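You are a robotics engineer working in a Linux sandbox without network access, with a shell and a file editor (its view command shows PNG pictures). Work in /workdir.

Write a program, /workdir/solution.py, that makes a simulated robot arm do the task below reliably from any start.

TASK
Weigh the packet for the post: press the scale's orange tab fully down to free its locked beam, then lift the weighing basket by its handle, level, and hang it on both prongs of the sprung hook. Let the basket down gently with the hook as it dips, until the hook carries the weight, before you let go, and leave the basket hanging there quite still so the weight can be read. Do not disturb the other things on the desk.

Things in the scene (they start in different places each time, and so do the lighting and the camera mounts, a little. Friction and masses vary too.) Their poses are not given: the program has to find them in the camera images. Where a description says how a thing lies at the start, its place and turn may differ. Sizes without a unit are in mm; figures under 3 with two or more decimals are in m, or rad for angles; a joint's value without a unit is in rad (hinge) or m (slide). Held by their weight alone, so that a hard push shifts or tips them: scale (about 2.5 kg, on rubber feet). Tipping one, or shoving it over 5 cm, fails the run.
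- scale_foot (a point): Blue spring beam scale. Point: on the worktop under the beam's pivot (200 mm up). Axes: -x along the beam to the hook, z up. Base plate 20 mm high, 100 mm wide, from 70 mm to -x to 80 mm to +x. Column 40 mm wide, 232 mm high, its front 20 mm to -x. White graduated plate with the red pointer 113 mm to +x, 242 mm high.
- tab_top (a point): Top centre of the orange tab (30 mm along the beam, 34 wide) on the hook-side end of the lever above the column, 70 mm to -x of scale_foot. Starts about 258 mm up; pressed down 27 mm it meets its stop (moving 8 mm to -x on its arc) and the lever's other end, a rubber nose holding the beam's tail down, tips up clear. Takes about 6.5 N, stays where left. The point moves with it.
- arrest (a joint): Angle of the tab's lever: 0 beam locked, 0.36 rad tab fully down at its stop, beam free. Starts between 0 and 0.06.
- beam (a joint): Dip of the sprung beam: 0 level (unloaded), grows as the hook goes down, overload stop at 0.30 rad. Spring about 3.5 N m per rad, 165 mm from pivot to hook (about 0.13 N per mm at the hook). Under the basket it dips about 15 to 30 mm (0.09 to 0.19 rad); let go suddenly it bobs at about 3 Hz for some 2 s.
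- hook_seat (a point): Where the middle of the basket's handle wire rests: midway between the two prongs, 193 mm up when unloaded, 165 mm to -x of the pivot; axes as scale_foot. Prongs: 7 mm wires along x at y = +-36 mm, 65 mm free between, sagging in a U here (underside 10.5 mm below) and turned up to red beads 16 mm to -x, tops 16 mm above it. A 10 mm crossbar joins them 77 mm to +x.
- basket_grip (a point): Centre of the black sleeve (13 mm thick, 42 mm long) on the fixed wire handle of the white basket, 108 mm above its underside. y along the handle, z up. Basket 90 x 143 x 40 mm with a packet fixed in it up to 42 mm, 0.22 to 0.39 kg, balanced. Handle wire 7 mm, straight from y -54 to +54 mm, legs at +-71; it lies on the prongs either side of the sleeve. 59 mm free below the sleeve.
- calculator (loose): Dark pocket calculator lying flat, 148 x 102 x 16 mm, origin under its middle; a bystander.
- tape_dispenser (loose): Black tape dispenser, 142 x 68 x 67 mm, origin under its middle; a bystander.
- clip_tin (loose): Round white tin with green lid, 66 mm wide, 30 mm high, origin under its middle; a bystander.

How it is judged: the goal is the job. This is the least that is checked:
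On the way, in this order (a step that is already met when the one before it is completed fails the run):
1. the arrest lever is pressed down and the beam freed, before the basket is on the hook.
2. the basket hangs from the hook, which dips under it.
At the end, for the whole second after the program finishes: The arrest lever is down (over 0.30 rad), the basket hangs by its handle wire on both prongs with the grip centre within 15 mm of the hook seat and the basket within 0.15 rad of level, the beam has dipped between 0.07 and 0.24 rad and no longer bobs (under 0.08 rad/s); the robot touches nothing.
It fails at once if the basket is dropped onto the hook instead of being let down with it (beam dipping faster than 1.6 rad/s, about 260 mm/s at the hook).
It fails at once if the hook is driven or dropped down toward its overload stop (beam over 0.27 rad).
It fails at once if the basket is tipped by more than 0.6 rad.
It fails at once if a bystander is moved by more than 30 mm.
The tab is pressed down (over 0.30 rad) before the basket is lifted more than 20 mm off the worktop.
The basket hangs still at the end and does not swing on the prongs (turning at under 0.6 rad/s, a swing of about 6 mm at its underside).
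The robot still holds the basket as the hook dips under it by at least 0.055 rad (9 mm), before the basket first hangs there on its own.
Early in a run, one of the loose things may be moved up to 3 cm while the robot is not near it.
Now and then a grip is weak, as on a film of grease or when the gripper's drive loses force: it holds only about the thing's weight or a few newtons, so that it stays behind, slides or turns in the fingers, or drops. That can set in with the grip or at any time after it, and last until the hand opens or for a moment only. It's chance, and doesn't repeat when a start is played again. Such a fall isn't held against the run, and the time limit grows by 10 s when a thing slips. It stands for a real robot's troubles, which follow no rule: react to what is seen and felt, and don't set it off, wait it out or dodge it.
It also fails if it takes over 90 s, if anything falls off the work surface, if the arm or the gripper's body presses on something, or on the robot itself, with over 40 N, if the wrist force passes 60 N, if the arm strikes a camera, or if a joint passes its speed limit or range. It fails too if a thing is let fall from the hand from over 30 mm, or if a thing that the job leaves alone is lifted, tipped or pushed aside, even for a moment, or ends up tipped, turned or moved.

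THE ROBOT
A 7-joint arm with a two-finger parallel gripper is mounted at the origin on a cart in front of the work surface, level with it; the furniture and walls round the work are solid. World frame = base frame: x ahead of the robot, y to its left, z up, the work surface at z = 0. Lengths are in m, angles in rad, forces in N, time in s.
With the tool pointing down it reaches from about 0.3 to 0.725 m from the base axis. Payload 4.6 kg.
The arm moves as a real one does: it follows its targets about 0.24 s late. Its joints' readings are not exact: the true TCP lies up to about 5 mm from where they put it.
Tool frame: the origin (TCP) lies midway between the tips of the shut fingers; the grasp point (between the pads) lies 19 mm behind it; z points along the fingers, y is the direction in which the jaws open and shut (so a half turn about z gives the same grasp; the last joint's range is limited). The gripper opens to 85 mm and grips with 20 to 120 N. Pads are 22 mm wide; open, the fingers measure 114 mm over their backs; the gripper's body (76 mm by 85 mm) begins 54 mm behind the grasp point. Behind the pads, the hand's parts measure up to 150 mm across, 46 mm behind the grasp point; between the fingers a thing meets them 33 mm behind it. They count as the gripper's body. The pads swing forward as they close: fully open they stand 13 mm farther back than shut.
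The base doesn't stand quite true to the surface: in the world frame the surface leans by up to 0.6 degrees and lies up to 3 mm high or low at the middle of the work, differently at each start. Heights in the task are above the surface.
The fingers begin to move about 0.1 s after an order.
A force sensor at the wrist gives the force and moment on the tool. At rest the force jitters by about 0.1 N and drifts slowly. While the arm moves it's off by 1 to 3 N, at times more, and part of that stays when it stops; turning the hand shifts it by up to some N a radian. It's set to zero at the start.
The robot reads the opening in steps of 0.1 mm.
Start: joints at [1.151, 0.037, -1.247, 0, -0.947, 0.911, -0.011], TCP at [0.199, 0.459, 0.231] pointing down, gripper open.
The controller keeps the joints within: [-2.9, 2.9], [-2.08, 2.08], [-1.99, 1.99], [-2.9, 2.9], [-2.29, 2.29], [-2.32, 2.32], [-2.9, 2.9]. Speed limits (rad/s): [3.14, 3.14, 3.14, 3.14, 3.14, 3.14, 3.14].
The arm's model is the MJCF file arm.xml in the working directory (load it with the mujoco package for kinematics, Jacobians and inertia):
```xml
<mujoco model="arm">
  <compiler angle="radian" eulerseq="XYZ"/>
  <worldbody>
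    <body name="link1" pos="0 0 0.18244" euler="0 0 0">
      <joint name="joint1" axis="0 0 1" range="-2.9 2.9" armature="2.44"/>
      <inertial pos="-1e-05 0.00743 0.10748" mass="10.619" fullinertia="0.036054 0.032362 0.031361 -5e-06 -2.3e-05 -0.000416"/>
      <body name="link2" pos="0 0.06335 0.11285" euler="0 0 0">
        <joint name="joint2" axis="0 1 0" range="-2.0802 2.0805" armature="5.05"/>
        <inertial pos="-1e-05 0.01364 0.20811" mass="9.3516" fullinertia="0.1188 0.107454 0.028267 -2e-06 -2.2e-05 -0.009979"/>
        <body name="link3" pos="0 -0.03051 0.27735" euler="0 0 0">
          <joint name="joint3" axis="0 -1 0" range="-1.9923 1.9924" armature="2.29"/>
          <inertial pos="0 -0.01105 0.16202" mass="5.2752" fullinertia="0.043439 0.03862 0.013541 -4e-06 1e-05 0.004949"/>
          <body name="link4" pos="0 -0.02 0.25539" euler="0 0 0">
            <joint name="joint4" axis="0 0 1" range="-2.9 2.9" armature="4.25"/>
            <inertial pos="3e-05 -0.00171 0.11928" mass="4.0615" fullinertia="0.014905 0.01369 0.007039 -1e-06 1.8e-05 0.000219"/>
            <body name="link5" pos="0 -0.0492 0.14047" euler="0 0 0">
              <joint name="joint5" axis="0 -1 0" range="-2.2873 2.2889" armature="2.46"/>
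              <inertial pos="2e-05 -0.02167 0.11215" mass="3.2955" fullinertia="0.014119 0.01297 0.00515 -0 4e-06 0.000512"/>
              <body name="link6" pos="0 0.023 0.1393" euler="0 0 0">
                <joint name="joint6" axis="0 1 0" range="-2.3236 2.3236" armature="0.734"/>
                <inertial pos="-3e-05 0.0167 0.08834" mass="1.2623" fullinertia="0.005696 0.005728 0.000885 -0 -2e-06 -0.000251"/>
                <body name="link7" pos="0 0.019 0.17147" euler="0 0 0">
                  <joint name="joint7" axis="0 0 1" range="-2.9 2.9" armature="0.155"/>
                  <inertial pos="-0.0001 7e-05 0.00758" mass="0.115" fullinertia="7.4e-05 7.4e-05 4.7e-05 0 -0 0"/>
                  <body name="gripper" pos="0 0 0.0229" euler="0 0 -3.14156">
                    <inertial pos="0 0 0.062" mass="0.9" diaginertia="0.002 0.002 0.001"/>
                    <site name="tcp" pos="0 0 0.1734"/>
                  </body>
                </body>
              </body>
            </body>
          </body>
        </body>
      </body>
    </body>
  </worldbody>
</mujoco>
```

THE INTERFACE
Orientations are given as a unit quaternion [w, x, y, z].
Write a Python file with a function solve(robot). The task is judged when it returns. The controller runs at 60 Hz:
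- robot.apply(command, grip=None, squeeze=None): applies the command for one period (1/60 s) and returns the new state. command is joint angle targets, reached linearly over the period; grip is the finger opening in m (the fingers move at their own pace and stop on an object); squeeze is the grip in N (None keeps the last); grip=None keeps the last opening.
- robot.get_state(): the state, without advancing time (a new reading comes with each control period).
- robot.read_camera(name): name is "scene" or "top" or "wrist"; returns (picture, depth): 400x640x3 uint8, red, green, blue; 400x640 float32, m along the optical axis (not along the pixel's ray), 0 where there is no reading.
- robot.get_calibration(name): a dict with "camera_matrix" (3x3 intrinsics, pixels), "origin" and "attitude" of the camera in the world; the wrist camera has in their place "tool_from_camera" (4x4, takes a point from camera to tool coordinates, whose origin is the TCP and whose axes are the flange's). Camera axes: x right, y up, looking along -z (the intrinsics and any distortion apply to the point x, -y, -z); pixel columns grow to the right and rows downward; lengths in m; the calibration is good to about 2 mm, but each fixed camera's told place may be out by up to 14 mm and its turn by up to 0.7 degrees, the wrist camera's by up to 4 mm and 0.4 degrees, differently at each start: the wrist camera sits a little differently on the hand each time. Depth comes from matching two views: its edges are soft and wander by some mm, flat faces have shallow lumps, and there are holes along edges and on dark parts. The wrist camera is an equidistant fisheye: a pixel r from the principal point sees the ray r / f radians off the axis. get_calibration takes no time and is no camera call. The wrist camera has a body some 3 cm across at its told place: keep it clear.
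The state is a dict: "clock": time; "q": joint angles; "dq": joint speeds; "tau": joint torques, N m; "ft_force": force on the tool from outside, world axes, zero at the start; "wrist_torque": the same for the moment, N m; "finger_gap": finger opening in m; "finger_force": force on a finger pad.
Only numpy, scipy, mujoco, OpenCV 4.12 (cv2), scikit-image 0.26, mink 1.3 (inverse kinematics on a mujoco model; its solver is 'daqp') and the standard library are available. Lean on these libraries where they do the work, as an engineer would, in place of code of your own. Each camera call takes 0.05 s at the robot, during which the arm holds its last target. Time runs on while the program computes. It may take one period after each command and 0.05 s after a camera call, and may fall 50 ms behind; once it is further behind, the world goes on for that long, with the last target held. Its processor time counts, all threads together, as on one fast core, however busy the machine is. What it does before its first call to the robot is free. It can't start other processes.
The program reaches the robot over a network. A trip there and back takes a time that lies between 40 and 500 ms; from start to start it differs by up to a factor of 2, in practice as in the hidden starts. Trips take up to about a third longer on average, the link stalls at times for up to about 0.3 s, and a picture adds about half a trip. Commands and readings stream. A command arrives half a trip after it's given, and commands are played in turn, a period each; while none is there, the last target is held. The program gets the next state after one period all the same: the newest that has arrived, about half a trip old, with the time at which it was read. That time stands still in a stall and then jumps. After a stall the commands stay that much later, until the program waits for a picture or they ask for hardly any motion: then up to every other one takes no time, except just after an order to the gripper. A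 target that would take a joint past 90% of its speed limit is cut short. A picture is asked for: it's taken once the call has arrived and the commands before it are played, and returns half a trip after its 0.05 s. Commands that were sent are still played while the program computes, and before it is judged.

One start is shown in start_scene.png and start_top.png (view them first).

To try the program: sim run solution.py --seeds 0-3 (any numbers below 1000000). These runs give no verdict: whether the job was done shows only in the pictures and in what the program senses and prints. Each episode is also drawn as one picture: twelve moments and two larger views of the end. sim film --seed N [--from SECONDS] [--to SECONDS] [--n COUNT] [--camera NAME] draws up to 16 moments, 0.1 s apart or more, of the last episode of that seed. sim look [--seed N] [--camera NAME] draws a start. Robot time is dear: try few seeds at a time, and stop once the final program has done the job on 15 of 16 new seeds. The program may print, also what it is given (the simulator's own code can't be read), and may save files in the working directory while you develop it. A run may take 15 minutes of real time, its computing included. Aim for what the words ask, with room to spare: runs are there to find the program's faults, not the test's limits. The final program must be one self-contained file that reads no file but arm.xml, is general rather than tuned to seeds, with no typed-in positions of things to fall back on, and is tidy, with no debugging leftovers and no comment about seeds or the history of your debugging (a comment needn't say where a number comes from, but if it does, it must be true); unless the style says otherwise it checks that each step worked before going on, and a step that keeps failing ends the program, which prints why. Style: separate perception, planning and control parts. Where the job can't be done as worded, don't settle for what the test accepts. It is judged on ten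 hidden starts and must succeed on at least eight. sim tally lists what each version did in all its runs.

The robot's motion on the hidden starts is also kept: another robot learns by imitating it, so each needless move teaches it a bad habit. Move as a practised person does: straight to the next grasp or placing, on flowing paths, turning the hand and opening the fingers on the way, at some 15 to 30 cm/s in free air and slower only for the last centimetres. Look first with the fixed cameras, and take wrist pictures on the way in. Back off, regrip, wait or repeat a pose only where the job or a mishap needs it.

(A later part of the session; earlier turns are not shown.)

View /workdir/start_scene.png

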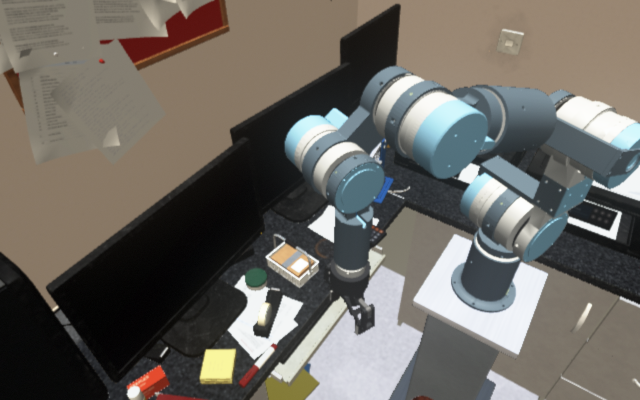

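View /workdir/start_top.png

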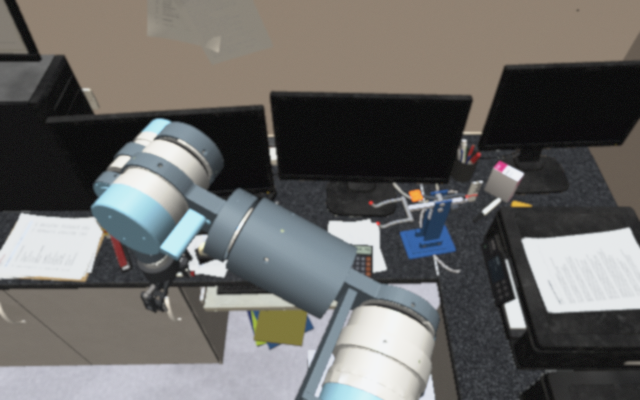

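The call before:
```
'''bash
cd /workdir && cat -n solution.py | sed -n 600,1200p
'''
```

```text
   600	        start = start + min((to_hook + 0.06) / (way + 1e-6), 0.9) * (end - start)
   601	        start[2] = max(start[2], hook[2, 3] + 0.055)
   602	        legs.append(Leg(start, FREE_SPEED))
   603	    via = plan_via(start, end, lambda poses: obstacles.crowding(poses, HAND_SPHERES, 0.04))
   604	    return legs + [Leg(via, FREE_SPEED), Leg(end, FREE_SPEED)]
   605	
   606	
   607	def plan_carry(basket, hook, hold, entry, obstacles):
   608	    """Legs that lift the basket off the desk, clear of the prongs, and bring it before the hook."""
   609	    legs = []
   610	    basket = levelled(basket)
   611	    x, y, _ = local(hook, basket[:3, 3])
   612	    if x > -0.075 and abs(y) < 0.12:
   613	        basket[:3, 3] += 0.025 * UP
   614	        legs.append(Leg(grasp_pose(basket, hold), 0.1))
   615	        basket[:3, 3] -= (x + 0.1) * hook[:3, 0]
   616	        legs.append(Leg(grasp_pose(basket, hold), 0.15))
   617	    basket[2, 3] = SLEEVE_HEIGHT + 0.07
   618	    raised = grasp_pose(basket, hold)
   619	    spheres = carried_spheres(hold)
   620	    via = plan_via(raised, entry, lambda poses: obstacles.crowding(poses, HAND_SPHERES, 0.04)
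   621	                   + obstacles.crowding(poses, spheres, 0.025))
   622	    return legs + [Leg(raised, 0.15), Leg(via, CARRY_SPEED), Leg(entry, CARRY_SPEED)]
   623	
   624	
   625	def plan_threading(hook, hold, obstacles):
   626	    """The basket's way onto the hook: in line with the beam, unless it needs room.
   627	
   628	    It then keeps only as far off that line as the prongs and the fingers allow.
   629	    """
   630	    spheres = carried_spheres(hold)
   631	    poses = []
   632	    for x, slack, twist in ((-0.085, 0.08, 0.4), (-0.038, 0.018, 0.2), (0.0, 0.007, 0.1)):
   633	        def pose_for(option):
   634	            return hang_pose(hook, hold, [x, option[0] * slack, THREAD_HEIGHT], option[1] * twist)
   635	
   636	        def cost(option):
   637	            return 10 * obstacles.crowding(pose_for(option), spheres, 0.012 + 0.15 * slack) + np.abs(option).sum()
   638	
   639	        best = min(product(np.linspace(-1, 1, 9), (-1, 0, 1)), key=cost) if cost((0, 0)) > 0 else (0, 0)
   640	        poses.append(pose_for(best))
   641	    side = best[0] * slack
   642	    way = np.vstack([poses, hang_pose(hook, hold, [0, side, 0])])
   643	    return Threading(*poses, side, obstacles.clearance(way, spheres, 0.05).min())
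   644	
   645	
   646	def seat_at(dip, side):
   647	    """The seat's place in the hook's frame when it is down by dip."""
   648	    return dipped(np.array([0.0, side, 0.0]), BEAM_PIVOT, dip / BEAM_PIVOT[0])
   649	
   650	
   651	def trajectory(start, legs, rounding):
   652	    """A pose per period along the legs, with corners and changes of speed rounded over some seconds."""
   653	    poses = np.array([start] + [leg.pose for leg in legs])
   654	    steps = np.diff(poses, axis=0)
   655	    spans = np.maximum(np.linalg.norm(steps[:, :3], axis=1) / [leg.speed for leg in legs],
   656	                       np.linalg.norm(steps[:, 3:], axis=1) / TURN_SPEED)
   657	    knots = np.r_[0, np.cumsum(spans + 1e-6)]
   658	    window = np.hanning(2 * round(rounding / PERIOD / 2) + 1)
   659	    times = np.arange(-rounding, knots[-1] + rounding + 2 * PERIOD, PERIOD)
   660	    return np.column_stack([np.convolve(np.interp(times, knots, column), window / window.sum(), "valid")
   661	                            for column in poses.T])
   662	
   663	
   664	# ========================================================================= control
   665	
   666	PERIOD = 1 / 60
   667	JOINT_SPEED = 2.3
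   668	LEAD = 0.09                         # targets run this far ahead, against the arm's lag
   669	
   670	
   671	class Kinematics:
   672	    def __init__(self):
   673	        self.model = mujoco.MjModel.from_xml_path("arm.xml")
   674	        self.data = mujoco.MjData(self.model)
   675	        self.configuration = mink.Configuration(self.model)
   676	        self.reach = mink.FrameTask("tcp", "site", position_cost=1.0, orientation_cost=0.5)
   677	        self.posture = mink.PostureTask(self.model, cost=2e-3 * np.array([0, 1, 2, 1, 1, 1, 0]))
   678	        self.limits = [mink.ConfigurationLimit(self.model, min_distance_from_limits=0.1)]
   679	
   680	    def begin_at(self, q):
   681	        self.configuration.update(q)
   682	        self.posture.set_target(q)
   683	
   684	    def hand(self, q):
   685	        self.data.qpos[:] = q
   686	        mujoco.mj_kinematics(self.model, self.data)
   687	        T = frame(self.data.site_xpos[0])
   688	        T[:3, :3] = self.data.site_xmat[0].reshape(3, 3)
   689	        return T
   690	
   691	    def links(self, q):
   692	        """Points along the arm, from its base to the TCP."""
   693	        tcp = self.hand(q)[:3, 3]
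   694	        joints = np.vstack([self.data.xpos, tcp])
   695	        return np.vstack([np.linspace(a, b, 8) for a, b in zip(joints, joints[1:])])
   696	
   697	    def joints(self, pose):
   698	        """Joint angles for a pose close to the previous one."""
   699	        self.reach.set_target(mink.SE3.from_matrix(hand_frame(pose)))
   700	        for _ in range(2):
   701	            step = mink.solve_ik(self.configuration, [self.reach, self.posture], 1.0, "daqp",
   702	                                 damping=1e-6, limits=self.limits)
   703	            self.configuration.integrate_inplace(step, 1.0)
   704	        return self.configuration.q
   705	
   706	
   707	class Arm:
   708	    """Streams hand poses to the robot and keeps its latest readings."""
   709	
   710	    def __init__(self, robot, kinematics):
   711	        self.robot = robot
   712	        self.kinematics = kinematics
   713	        self.state = robot.get_state()
   714	        self.readings = deque([self.state], maxlen=240)
   715	        kinematics.begin_at(self.state["q"])
   716	        self.pose = self.target = hand_pose(self.hand, self.state["q"][0])
   717	        self.command = np.array(self.state["q"])
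   718	        self.opening = None                     # the opening last ordered
   719	        self.order = {}                         # an order to the gripper that is still to be sent
   720	
   721	    @property
   722	    def hand(self):
   723	        return self.kinematics.hand(self.state["q"])
   724	
   725	    @property
   726	    def links(self):
   727	        return self.kinematics.links(self.state["q"])
   728	
   729	    @property
   730	    def gap(self):
   731	        return self.state["finger_gap"]
   732	
   733	    def note(self, state):
   734	        if state["clock"] > self.state["clock"]:
   735	            self.readings.append(state)
   736	        self.state = state
   737	
   738	    def latest(self, count):
   739	        return list(self.readings)[-count:]
   740	
   741	    def force(self, count):
   742	        return np.mean([state["ft_force"] for state in self.latest(count)], axis=0)
   743	
   744	    def quiet_force(self):
   745	        """The force over those recent readings in which the arm moved least."""
   746	        quiet = sorted(self.readings, key=lambda state: np.linalg.norm(state["dq"]))[:20]
   747	        return np.mean([state["ft_force"] for state in quiet], axis=0)
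   748	
   749	    def forget_readings(self):
   750	        self.readings.clear()
   751	        self.readings.append(self.state)
   752	
   753	    def grip(self, opening, squeeze=None):
   754	        if opening != self.opening:
   755	            self.opening, self.order = opening, {"grip": opening, "squeeze": squeeze}
   756	
   757	    def step(self, pose):
   758	        """One period of the path, with the target a little ahead along it."""
   759	        self.target = pose + LEAD * (pose - self.pose) / PERIOD
   760	        self.pose = pose
   761	        change = self.kinematics.joints(self.target) - self.command
   762	        self.command = self.command + change / max(1.0, np.abs(change).max() / (JOINT_SPEED * PERIOD))
   763	        self.note(self.robot.apply(self.command, **self.order))
   764	        self.order = {}
   765	
   766	    def follow(self, legs, rounding=0.5, stop=None, limit=20.0):
   767	        """Move along the legs, calling stop() each period. Returns False if that ended the move early."""
   768	        for pose in trajectory(self.pose, legs, rounding):
   769	            self.step(pose)
   770	            if np.linalg.norm(self.force(3)) > limit:
   771	                self.give_way()
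   772	                raise Mishap("the hand met something unexpected")
   773	            if stop is not None and stop():
   774	                self.pose = self.target
   775	                return False
   776	        return True
   777	
   778	    def feel_down(self, lowest, until):
   779	        """Sink until something is felt, or to the height lowest. Returns whether it was felt.
   780	
   781	        The target never gets far below where the hand was last read to be, which
   782	        bounds the force however late the readings come.
   783	        """
   784	        for _ in range(round(8.0 / PERIOD)):
   785	            if until():
   786	                return True
   787	            if self.hand[2, 3] < lowest:
   788	                break
   789	            room = self.pose[2] - (self.hand[2, 3] - 0.0025)
   790	            self.pose = shifted(self.pose, -np.clip(room, 0, 0.012 * PERIOD) * UP)
   791	            self.step(self.pose)
   792	        return False
   793	
   794	    def give_way(self):
   795	        """Take the target back to where the hand was last felt to be, eased off along the force."""
   796	        force = self.force(3)
   797	        felt = shifted(hand_pose(self.hand, self.pose[3]), 0.008 * force / np.linalg.norm(force))
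   798	        for pose in np.linspace(self.target, felt, 10):
   799	            self.pose = pose
   800	            self.step(pose)
   801	        self.wait(0.6)
   802	
   803	    def wait(self, seconds, until=None):
   804	        for _ in range(round(seconds / PERIOD)):
   805	            self.step(self.pose)
   806	            if until is not None and until():
   807	                return True
   808	        return False
   809	
   810	    def settle(self, tolerance=0.002):
   811	        target = hand_frame(self.pose)
   812	
   813	        def arrived():
   814	            error = self.hand - target
   815	            return np.linalg.norm(error[:3, 3]) + 0.15 * np.linalg.norm(error[:3, :3]) < tolerance
   816	
   817	        if not self.wait(2.0, arrived):
   818	            raise Mishap("the hand did not reach its pose")
   819	
   820	    def picture(self, name):
   821	        picture, depth = self.robot.read_camera(name)
   822	        self.note(self.robot.get_state())
   823	        return picture, depth
   824	
   825	
   826	# ============================================================================= job
   827	
   828	ATTEMPTS = 4
   829	APPROACH_GAP = 0.045
   830	HOOK_GAP = 0.028                    # opening between the prongs
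   831	SQUEEZE = 50.0
   832	HELD_GAP = (0.009, 0.017)
   833	
   834	
   835	class Job:
   836	    def __init__(self, robot):
   837	        self.arm = Arm(robot, Kinematics())
   838	        self.cameras = {name: Camera(robot.get_calibration(name)) for name in ("top", "scene", "wrist")}
   839	        self.top_cloud = self.spotted = None    # from the first look
   840	        self.room = self.near_hook = None       # obstacles: from all cameras, from the wrist's alone
   841	        self.hook = self.basket = self.hold = None
   842	        self.empty_force = None                 # the sensor's reading without the basket
   843	        self.trail = []                         # the hand's poses since it took the basket
   844	
   845	    def say(self, text):
   846	        print(f"{self.arm.state['clock']:5.1f} s  {text}")
   847	
   848	    def run(self):
   849	        self.insist("finding the scale", self.find_scale, self.find_scale)
   850	        self.insist("freeing the beam", self.free_beam, self.free_beam)
   851	        self.insist("hanging the basket", self.weigh, self.weigh_again)
   852	
   853	    def insist(self, name, first, again):
   854	        for step in [first] + [again] * (ATTEMPTS - 1):
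   855	            try:
   856	                return step()
   857	            except Mishap as mishap:
   858	                self.say(f"{name}: {mishap}")
   859	        raise Failure(f"{name} failed {ATTEMPTS} times")
   860	
   861	    # ---- looking
   862	
   863	    def look(self, name):
   864	        if name == "wrist":
   865	            self.arm.settle()
   866	        return View(self.cameras[name], *self.arm.picture(name), self.arm.hand)
   867	
   868	    def look_and_calibrate(self):
   869	        """A wrist view with the fingers shut, the camera's mount corrected by where they show."""
   870	        camera = self.cameras["wrist"]
   871	        self.arm.settle()
   872	        picture, depth = self.arm.picture("wrist")
   873	        camera.mount[:3, 3] -= wrist_mount_error(camera, picture, depth)
   874	        return View(camera, picture, depth, self.arm.hand)
   875	
   876	    def find_scale(self):
   877	        view = self.look("top")
   878	        self.hook = self.spotted = spot_scale(view)
   879	        self.top_cloud = without_scale(standing_points(view, self.arm.links), self.hook)
   880	
   881	    def survey(self, scene, wrist):
   882	        """Find the basket and map the obstacles, with the fixed cameras' clouds shifted onto the wrist's."""
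   883	        seen = spot_basket(scene)
   884	        self.basket = frame([*seen[:2, 3], SLEEVE_HEIGHT], heading(seen))
   885	        with suppress(Mishap):                  # the basket may lie outside the wrist picture
   886	            close = measure_basket(wrist)
   887	            if np.linalg.norm(close[:3, 3] - seen[:3, 3]) < 0.05 and tilt(close) < 0.06:
   888	                self.basket = levelled(close)
   889	        top_shift = moved(self.hook, TAB_TOP) - moved(self.spotted, TAB_TOP)
   890	        clouds = [standing_points(wrist, []), self.top_cloud + top_shift,
   891	                  standing_points(scene, self.arm.links) + self.basket[:3, 3] - seen[:3, 3]]
   892	        clouds = [without_basket(without_scale(cloud, self.hook), self.basket) for cloud in clouds]
   893	        self.room = Obstacles(solid(np.vstack(clouds), 0.035))
   894	        self.near_hook = Obstacles(solid(clouds[0], 0.01))
   895	
   896	    # ---- the tab
   897	
   898	    def free_beam(self):
   899	        self.arm.grip(0.0, SQUEEZE)
   900	        lookout = plan_tab_lookout(self.hook, Obstacles(solid(self.top_cloud, 0.035)))
   901	        self.arm.follow([Leg(lookout, FREE_SPEED)], rounding=0.6, limit=40.0)
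   902	        scene, wrist = self.look("scene"), self.look_and_calibrate()
   903	        self.hook, angle = measure_scale(wrist, self.hook)
   904	        self.survey(scene, wrist)
   905	        self.say(f"hook at {self.hook[:3, 3].round(3)}, turned {heading(self.hook):.2f}, lever at {angle:.2f} rad")
   906	        if angle < LEVER_STOP - 0.015:
   907	            self.press_tab(angle)
   908	
   909	    def press_tab(self, start_angle):
   910	        """Push the tab down along its arc, the last millimetres slowly, until its stop is felt.
   911	
   912	        Both the tab and its stop must be felt where they were seen, or the scale may have been moved.
   913	        """
   914	        arm = self.arm
   915	        arc = [press_pose(self.hook, angle, arm.pose[3:]) for angle in np.linspace(start_angle, LEVER_STOP, 6)]
   916	        top, bottom, rest = arc[0][2], arc[-1][2], arm.force(3)[2]
   917	
   918	        def missed():
   919	            return arm.hand[2, 3] < top - 0.006 and arm.force(1)[2] - rest < 2.5
   920	
   921	        def at_stop():
   922	            return arm.hand[2, 3] < bottom + 0.0045 and arm.force(2)[2] - rest > 12.0
   923	
   924	        legs = [Leg(shifted(arc[0], 0.008 * UP), 0.15), *(Leg(pose, 0.04) for pose in arc[:-1]),
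   925	                Leg(shifted(arc[-1], 0.001 * UP), 0.04)]
   926	        if arm.follow(legs, rounding=0.3, stop=missed, limit=35.0):
   927	            arm.feel_down(bottom - 0.0045, lambda: at_stop() or missed())
   928	        if not at_stop():
   929	            raise Mishap("the tab or its stop was not felt where it was seen")
   930	        self.say(f"tab at its stop after {(top - arm.hand[2, 3]) * 1000:.0f} mm ({(top - bottom) * 1000:.0f} expected)")
   931	
   932	    # ---- the basket
   933	
   934	    def weigh(self):
   935	        """From the pressed tab to the basket, and with the basket onto the hook."""
   936	        off_tab = shifted(self.arm.pose, max(0.0, moved(self.hook, TAB_TOP)[2] - self.arm.pose[2]) * UP)
   937	        self.hold = plan_hold(self.basket, self.hook, off_tab[3], self.room)
   938	        planned = grasp_pose(self.basket, self.hold)
   939	        self.look_at_basket([Leg(off_tab, 0.12)])
   940	        change = grasp_pose(self.basket, self.hold) - planned
   941	        if np.linalg.norm(change[:2]) < 0.025 and abs(change[3]) < 0.3:
   942	            self.take_basket([])
   943	        else:
   944	            self.replan_and_take_basket()
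   945	        self.hang_from_desk()
   946	
   947	    def weigh_again(self):
   948	        """Go on from wherever a mishap has left the basket: in the hand, on the desk or on the hook."""
   949	        if self.trail:
   950	            self.put_back()
   951	        self.find_basket_again()
   952	        if tilt(self.basket) > 0.6:
   953	            raise Failure("the basket has tipped over")
   954	        if np.all(np.abs(local(self.hook, self.basket[:3, 3])) < [0.08, 0.04, 0.05]):
   955	            self.hang_afresh()
   956	        else:
   957	            self.replan_and_take_basket()
   958	            self.hang_from_desk()
   959	
   960	    def replan_and_take_basket(self):
   961	        """Take the basket from a new place, with one more look if that is far from the last."""
   962	        arm = self.arm
   963	        self.hold = plan_hold(self.basket, self.hook, arm.pose[3], self.room)
   964	        above = backed_off(grasp_pose(self.basket, self.hold), 0.055)
   965	        arm.grip(APPROACH_GAP)
   966	        if np.abs(above - arm.pose)[3:].max() > 0.5 or np.linalg.norm((above - arm.pose)[:2]) > 0.08:
   967	            self.look_at_basket([])
   968	            self.take_basket([])
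   969	        else:
   970	            self.take_basket(plan_reach(arm.pose, above, self.hook, self.room))
   971	
   972	    def look_at_basket(self, legs):
   973	        """Go on from the legs to just above the sleeve, opening the fingers on the way, and measure."""
   974	        arm = self.arm
   975	        leaving = arm.pose
   976	        lookout = backed_off(grasp_pose(self.basket, self.hold), 0.07)
   977	        legs = legs + plan_reach(legs[-1].pose if legs else leaving, lookout, self.hook, self.room)
   978	
   979	        def open_when_away():
   980	            if np.linalg.norm((arm.pose - leaving)[:3]) > 0.04:
   981	                arm.grip(APPROACH_GAP)
   982	
   983	        arm.follow(legs, stop=open_when_away, limit=40.0)
   984	        self.basket = measure_basket(self.look("wrist"))
   985	
   986	    def find_basket_again(self):
   987	        """Open the fingers, draw back if they are low, and look for the basket."""
   988	        arm = self.arm
   989	        at_hook = np.linalg.norm(arm.pose[:2] - self.hook[:2, 3]) < 0.06
   990	        arm.grip(HOOK_GAP if at_hook else APPROACH_GAP)
   991	        arm.wait(1.0, lambda: arm.gap > HOOK_GAP - 0.004)
   992	        rise = (self.hook[2, 3] + 0.05 if at_hook else SLEEVE_HEIGHT + 0.06) - arm.pose[2]
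   993	        if rise > 0.01:
   994	            arm.follow([Leg(backed_off(arm.pose, rise), 0.15)], rounding=0.35)
   995	        try:
   996	            self.basket, _ = self.watch_until_still(measure_basket)
   997	        except Mishap:
   998	            self.basket = spot_basket(self.look("scene"))
   999	            self.hold = plan_hold(self.basket, self.hook, arm.pose[3], self.room)
  1000	            self.look_at_basket([])
  1001	
  1002	    def watch_until_still(self, measure):
  1003	        """The basket's frame and the last view of it, once two wrist pictures in a row agree."""
  1004	        before = measure(self.look("wrist"))
  1005	        deadline = self.arm.state["clock"] + 8.0
  1006	        while self.arm.state["clock"] < deadline:
  1007	            view = self.look("wrist")
  1008	            basket = facing(measure(view), heading(before))
  1009	            change = basket - before
  1010	            if np.linalg.norm(change[:3, 2]) < 0.012 and abs(change[2, 3]) < 0.0007:
  1011	                return basket, view
  1012	            before = basket
  1013	        raise Mishap("the basket does not come to rest")
  1014	
  1015	    def take_basket(self, legs):
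  1016	        """Go on from the legs down to the sleeve and grip it."""
  1017	        arm = self.arm
  1018	        grasp = grasp_pose(self.basket, self.hold)
  1019	        self.say(f"basket at {self.basket[:3, 3].round(3)}, hand turned and leaning {grasp[3:].round(2)}")
  1020	        arm.forget_readings()
  1021	        arm.follow(legs + [Leg(backed_off(grasp, 0.035), 0.15), Leg(grasp, 0.09)], rounding=0.35)
  1022	        arm.grip(0.0, SQUEEZE)
  1023	        arm.wait(1.5, lambda: arm.gap < 0.021)
  1024	        self.empty_force = arm.quiet_force()
  1025	        arm.wait(0.6, lambda: not self.grip_is_weak())
  1026	        if self.grip_is_weak() or not HELD_GAP[0] < arm.gap < HELD_GAP[1]:
  1027	            raise Mishap("the fingers have no firm hold on the sleeve")
  1028	        self.trail = [grasp]
  1029	
  1030	    def grip_is_weak(self, count=1):
  1031	        """Whether the pads' force is well short of the squeeze in each of the latest readings."""
  1032	        return all(state["finger_force"] < 0.7 * SQUEEZE for state in self.arm.latest(count))
  1033	
  1034	    def keep_track(self):
  1035	        """Note where the basket has been carried, and that it is still between the fingers."""
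  1036	        self.trail.append(self.arm.pose)
  1037	        if self.arm.gap < HELD_GAP[0]:
  1038	            self.trail = []
  1039	            self.arm.pose = self.arm.target
  1040	            raise Mishap("the basket slipped out of the fingers")
  1041	
  1042	    def put_back(self):
  1043	        """Take the basket back the way it came and set it down by feel."""
  1044	        arm, trail, self.trail = self.arm, self.trail, []
  1045	        origin = trail[0]
  1046	        height = min(0.03, max(pose[2] for pose in trail) - origin[2])
  1047	        way = [pose for pose in trail[::-12] if np.linalg.norm((pose - origin)[:3]) > 0.04]
  1048	
  1049	        def lost():
  1050	            return arm.gap < HELD_GAP[0]
  1051	
  1052	        legs = [Leg(pose, 0.18 if np.linalg.norm(pose[:2] - self.hook[:2, 3]) > 0.05 else 0.07)
  1053	                for pose in way + [shifted(origin, height * UP)]]
  1054	        if arm.follow(legs, stop=lost, limit=30.0):
  1055	            arm.feel_down(origin[2] + 0.001, lambda: lost() or (arm.force(3) - self.empty_force)[2] > 2.0)
  1056	
  1057	    def hang_from_desk(self):
  1058	        """Carry the basket to just before the hook, check grip and hook in one picture, and hang it."""
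  1059	        arm, hold = self.arm, self.hold
  1060	        entry = plan_threading(self.hook, hold, self.near_hook).entry
  1061	        legs = plan_carry(self.basket, self.hook, hold, entry, self.room)
  1062	        if not arm.follow(legs, rounding=0.6, stop=lambda: self.keep_track() or self.grip_is_weak(12)):
  1063	            raise Mishap("the grip has gone weak")
  1064	
  1065	        view = self.look("wrist")
  1066	        self.keep_track()
  1067	        expected = view.hand @ np.linalg.inv(hold.hand)
  1068	        basket = fit_basket(view, expected)
  1069	        slide = np.linalg.norm((basket - expected)[:3, 3])
  1070	        turn = tilt(np.linalg.inv(expected) @ basket)
  1071	        self.say(f"before the hook, the basket is {slide * 1000:.1f} mm and {turn:.2f} rad off its place in the hand")
  1072	        if slide > 0.008 or turn > 0.12 or self.grip_is_weak():
  1073	            raise Mishap("the basket is not held firmly")
  1074	        self.hold = hold._replace(hand=np.linalg.inv(basket) @ view.hand)
  1075	        self.hook = measure_hook(view, self.hook)
  1076	
  1077	        way = plan_threading(self.hook, self.hold, self.near_hook)
  1078	        if way.clearance < -0.004:
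  1079	            self.put_back()
  1080	            self.find_basket_again()
  1081	            raise Failure("the hook stands so close to the furniture that the basket cannot get onto it")
  1082	        self.let_down([Leg(way.at_beads, 0.15), Leg(way.over_seat, 0.1)], way.side)
  1083	        self.let_go()
  1084	
  1085	    def hang_afresh(self):
  1086	        """The basket has come to rest on the hook, but not as it should: lift it and let it down."""
  1087	        self.hold = self.hold._replace(grasp_yaw=self.hold.hang_yaw)
  1088	        self.take_basket([])
  1089	        way = plan_threading(self.hook, self.hold, self.near_hook)
  1090	        lifted = shifted(self.arm.pose, (way.over_seat[2] - self.arm.pose[2]) * UP)
  1091	        self.let_down([Leg(lifted, 0.06), Leg(way.over_seat, 0.06)], way.side)
  1092	        self.let_go()
  1093	
  1094	    def let_down(self, legs, side):
  1095	        """Follow the legs to above the seat, then sink with the hook until it carries the weight."""
  1096	        arm, hook, hold = self.arm, self.hook, self.hold
  1097	        dip, speed, estimates = -0.014, 0.0, deque(maxlen=18)
  1098	        level = hang_pose(hook, hold, [0, side, 0])
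  1099	        arm.follow(legs + [Leg(shifted(level, -dip * UP), 0.07)], rounding=0.35, stop=self.keep_track, limit=12.0)
  1100	        for _ in range(round(6.0 / PERIOD)):
  1101	            felt_dip = level[2] - arm.hand[2, 3]
  1102	            in_hand = (self.empty_force - arm.state["ft_force"])[2]
  1103	            estimates.append(felt_dip + in_hand / HOOK_RATE)
  1104	            balance = np.mean(estimates)
  1105	            if dip > -0.008 and abs(balance - felt_dip) < 0.001 and abs(balance - dip) < 0.0006:
  1106	                self.say(f"the hook carries the basket, {dip * 1000:.1f} mm down")
  1107	                return
  1108	            speed += 0.2 * (np.clip(4 * (min(balance, 0.038) - dip), -0.015, 0.03) - speed)
  1109	            dip += speed * PERIOD
  1110	            arm.step(hang_pose(hook, hold, seat_at(dip, side) if dip > 0 else [0, side, -dip]))
  1111	            self.keep_track()
  1112	        raise Mishap("the hook did not take the weight")
  1113	
  1114	    def let_go(self):
  1115	        """Ease the fingers open, draw them out, and see that the basket hangs right and still."""
  1116	        arm = self.arm
  1117	        expected = arm.hand @ np.linalg.inv(self.hold.hand)
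  1118	        self.trail = []
  1119	        for opening in np.linspace(arm.gap, arm.gap + 0.004, 15):
  1120	            arm.grip(opening)
  1121	            arm.step(arm.pose)
  1122	        arm.grip(HOOK_GAP)
  1123	        if not arm.wait(1.5, lambda: arm.gap > HELD_GAP[1]):
  1124	            raise Mishap("the fingers did not open")
  1125	        arm.follow([Leg(backed_off(arm.pose, 0.03), 0.1), Leg(backed_off(arm.pose, 0.075), 0.18)], rounding=0.35)
  1126	
  1127	        basket, view = self.watch_until_still(lambda view: fit_basket(view, expected))
  1128	        dip = -local(self.hook, basket[:3, 3])[2]
  1129	        loaded = self.hook @ frame(seat_at(dip, 0))
  1130	        loaded[:3, :3] = loaded[:3, :3] @ Rotation.from_rotvec([0, -dip / BEAM_PIVOT[0], 0]).as_matrix()
  1131	        with suppress(Mishap):                  # the fingers may hide the prongs
  1132	            loaded = fit_hook(view, loaded, basket)
  1133	        off_seat = np.linalg.norm((basket - loaded)[:3, 3])
  1134	        self.say(f"the basket hangs still, {off_seat * 1000:.1f} mm off the seat and {tilt(basket):.3f} rad off level,"
  1135	                 f" {dip * 1000:.1f} mm down with the beam at {tilt(loaded):.2f} rad")
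  1136	        if off_seat > 0.012 or tilt(basket) > 0.12 or not 0.011 < dip < 0.04:
  1137	            raise Mishap("the basket does not hang right")
  1138	
  1139	
  1140	def solve(robot):
  1141	    job = Job(robot)
  1142	    try:
  1143	        job.run()
  1144	    except Failure as failure:
  1145	        job.say(f"stopped: {failure}")
```

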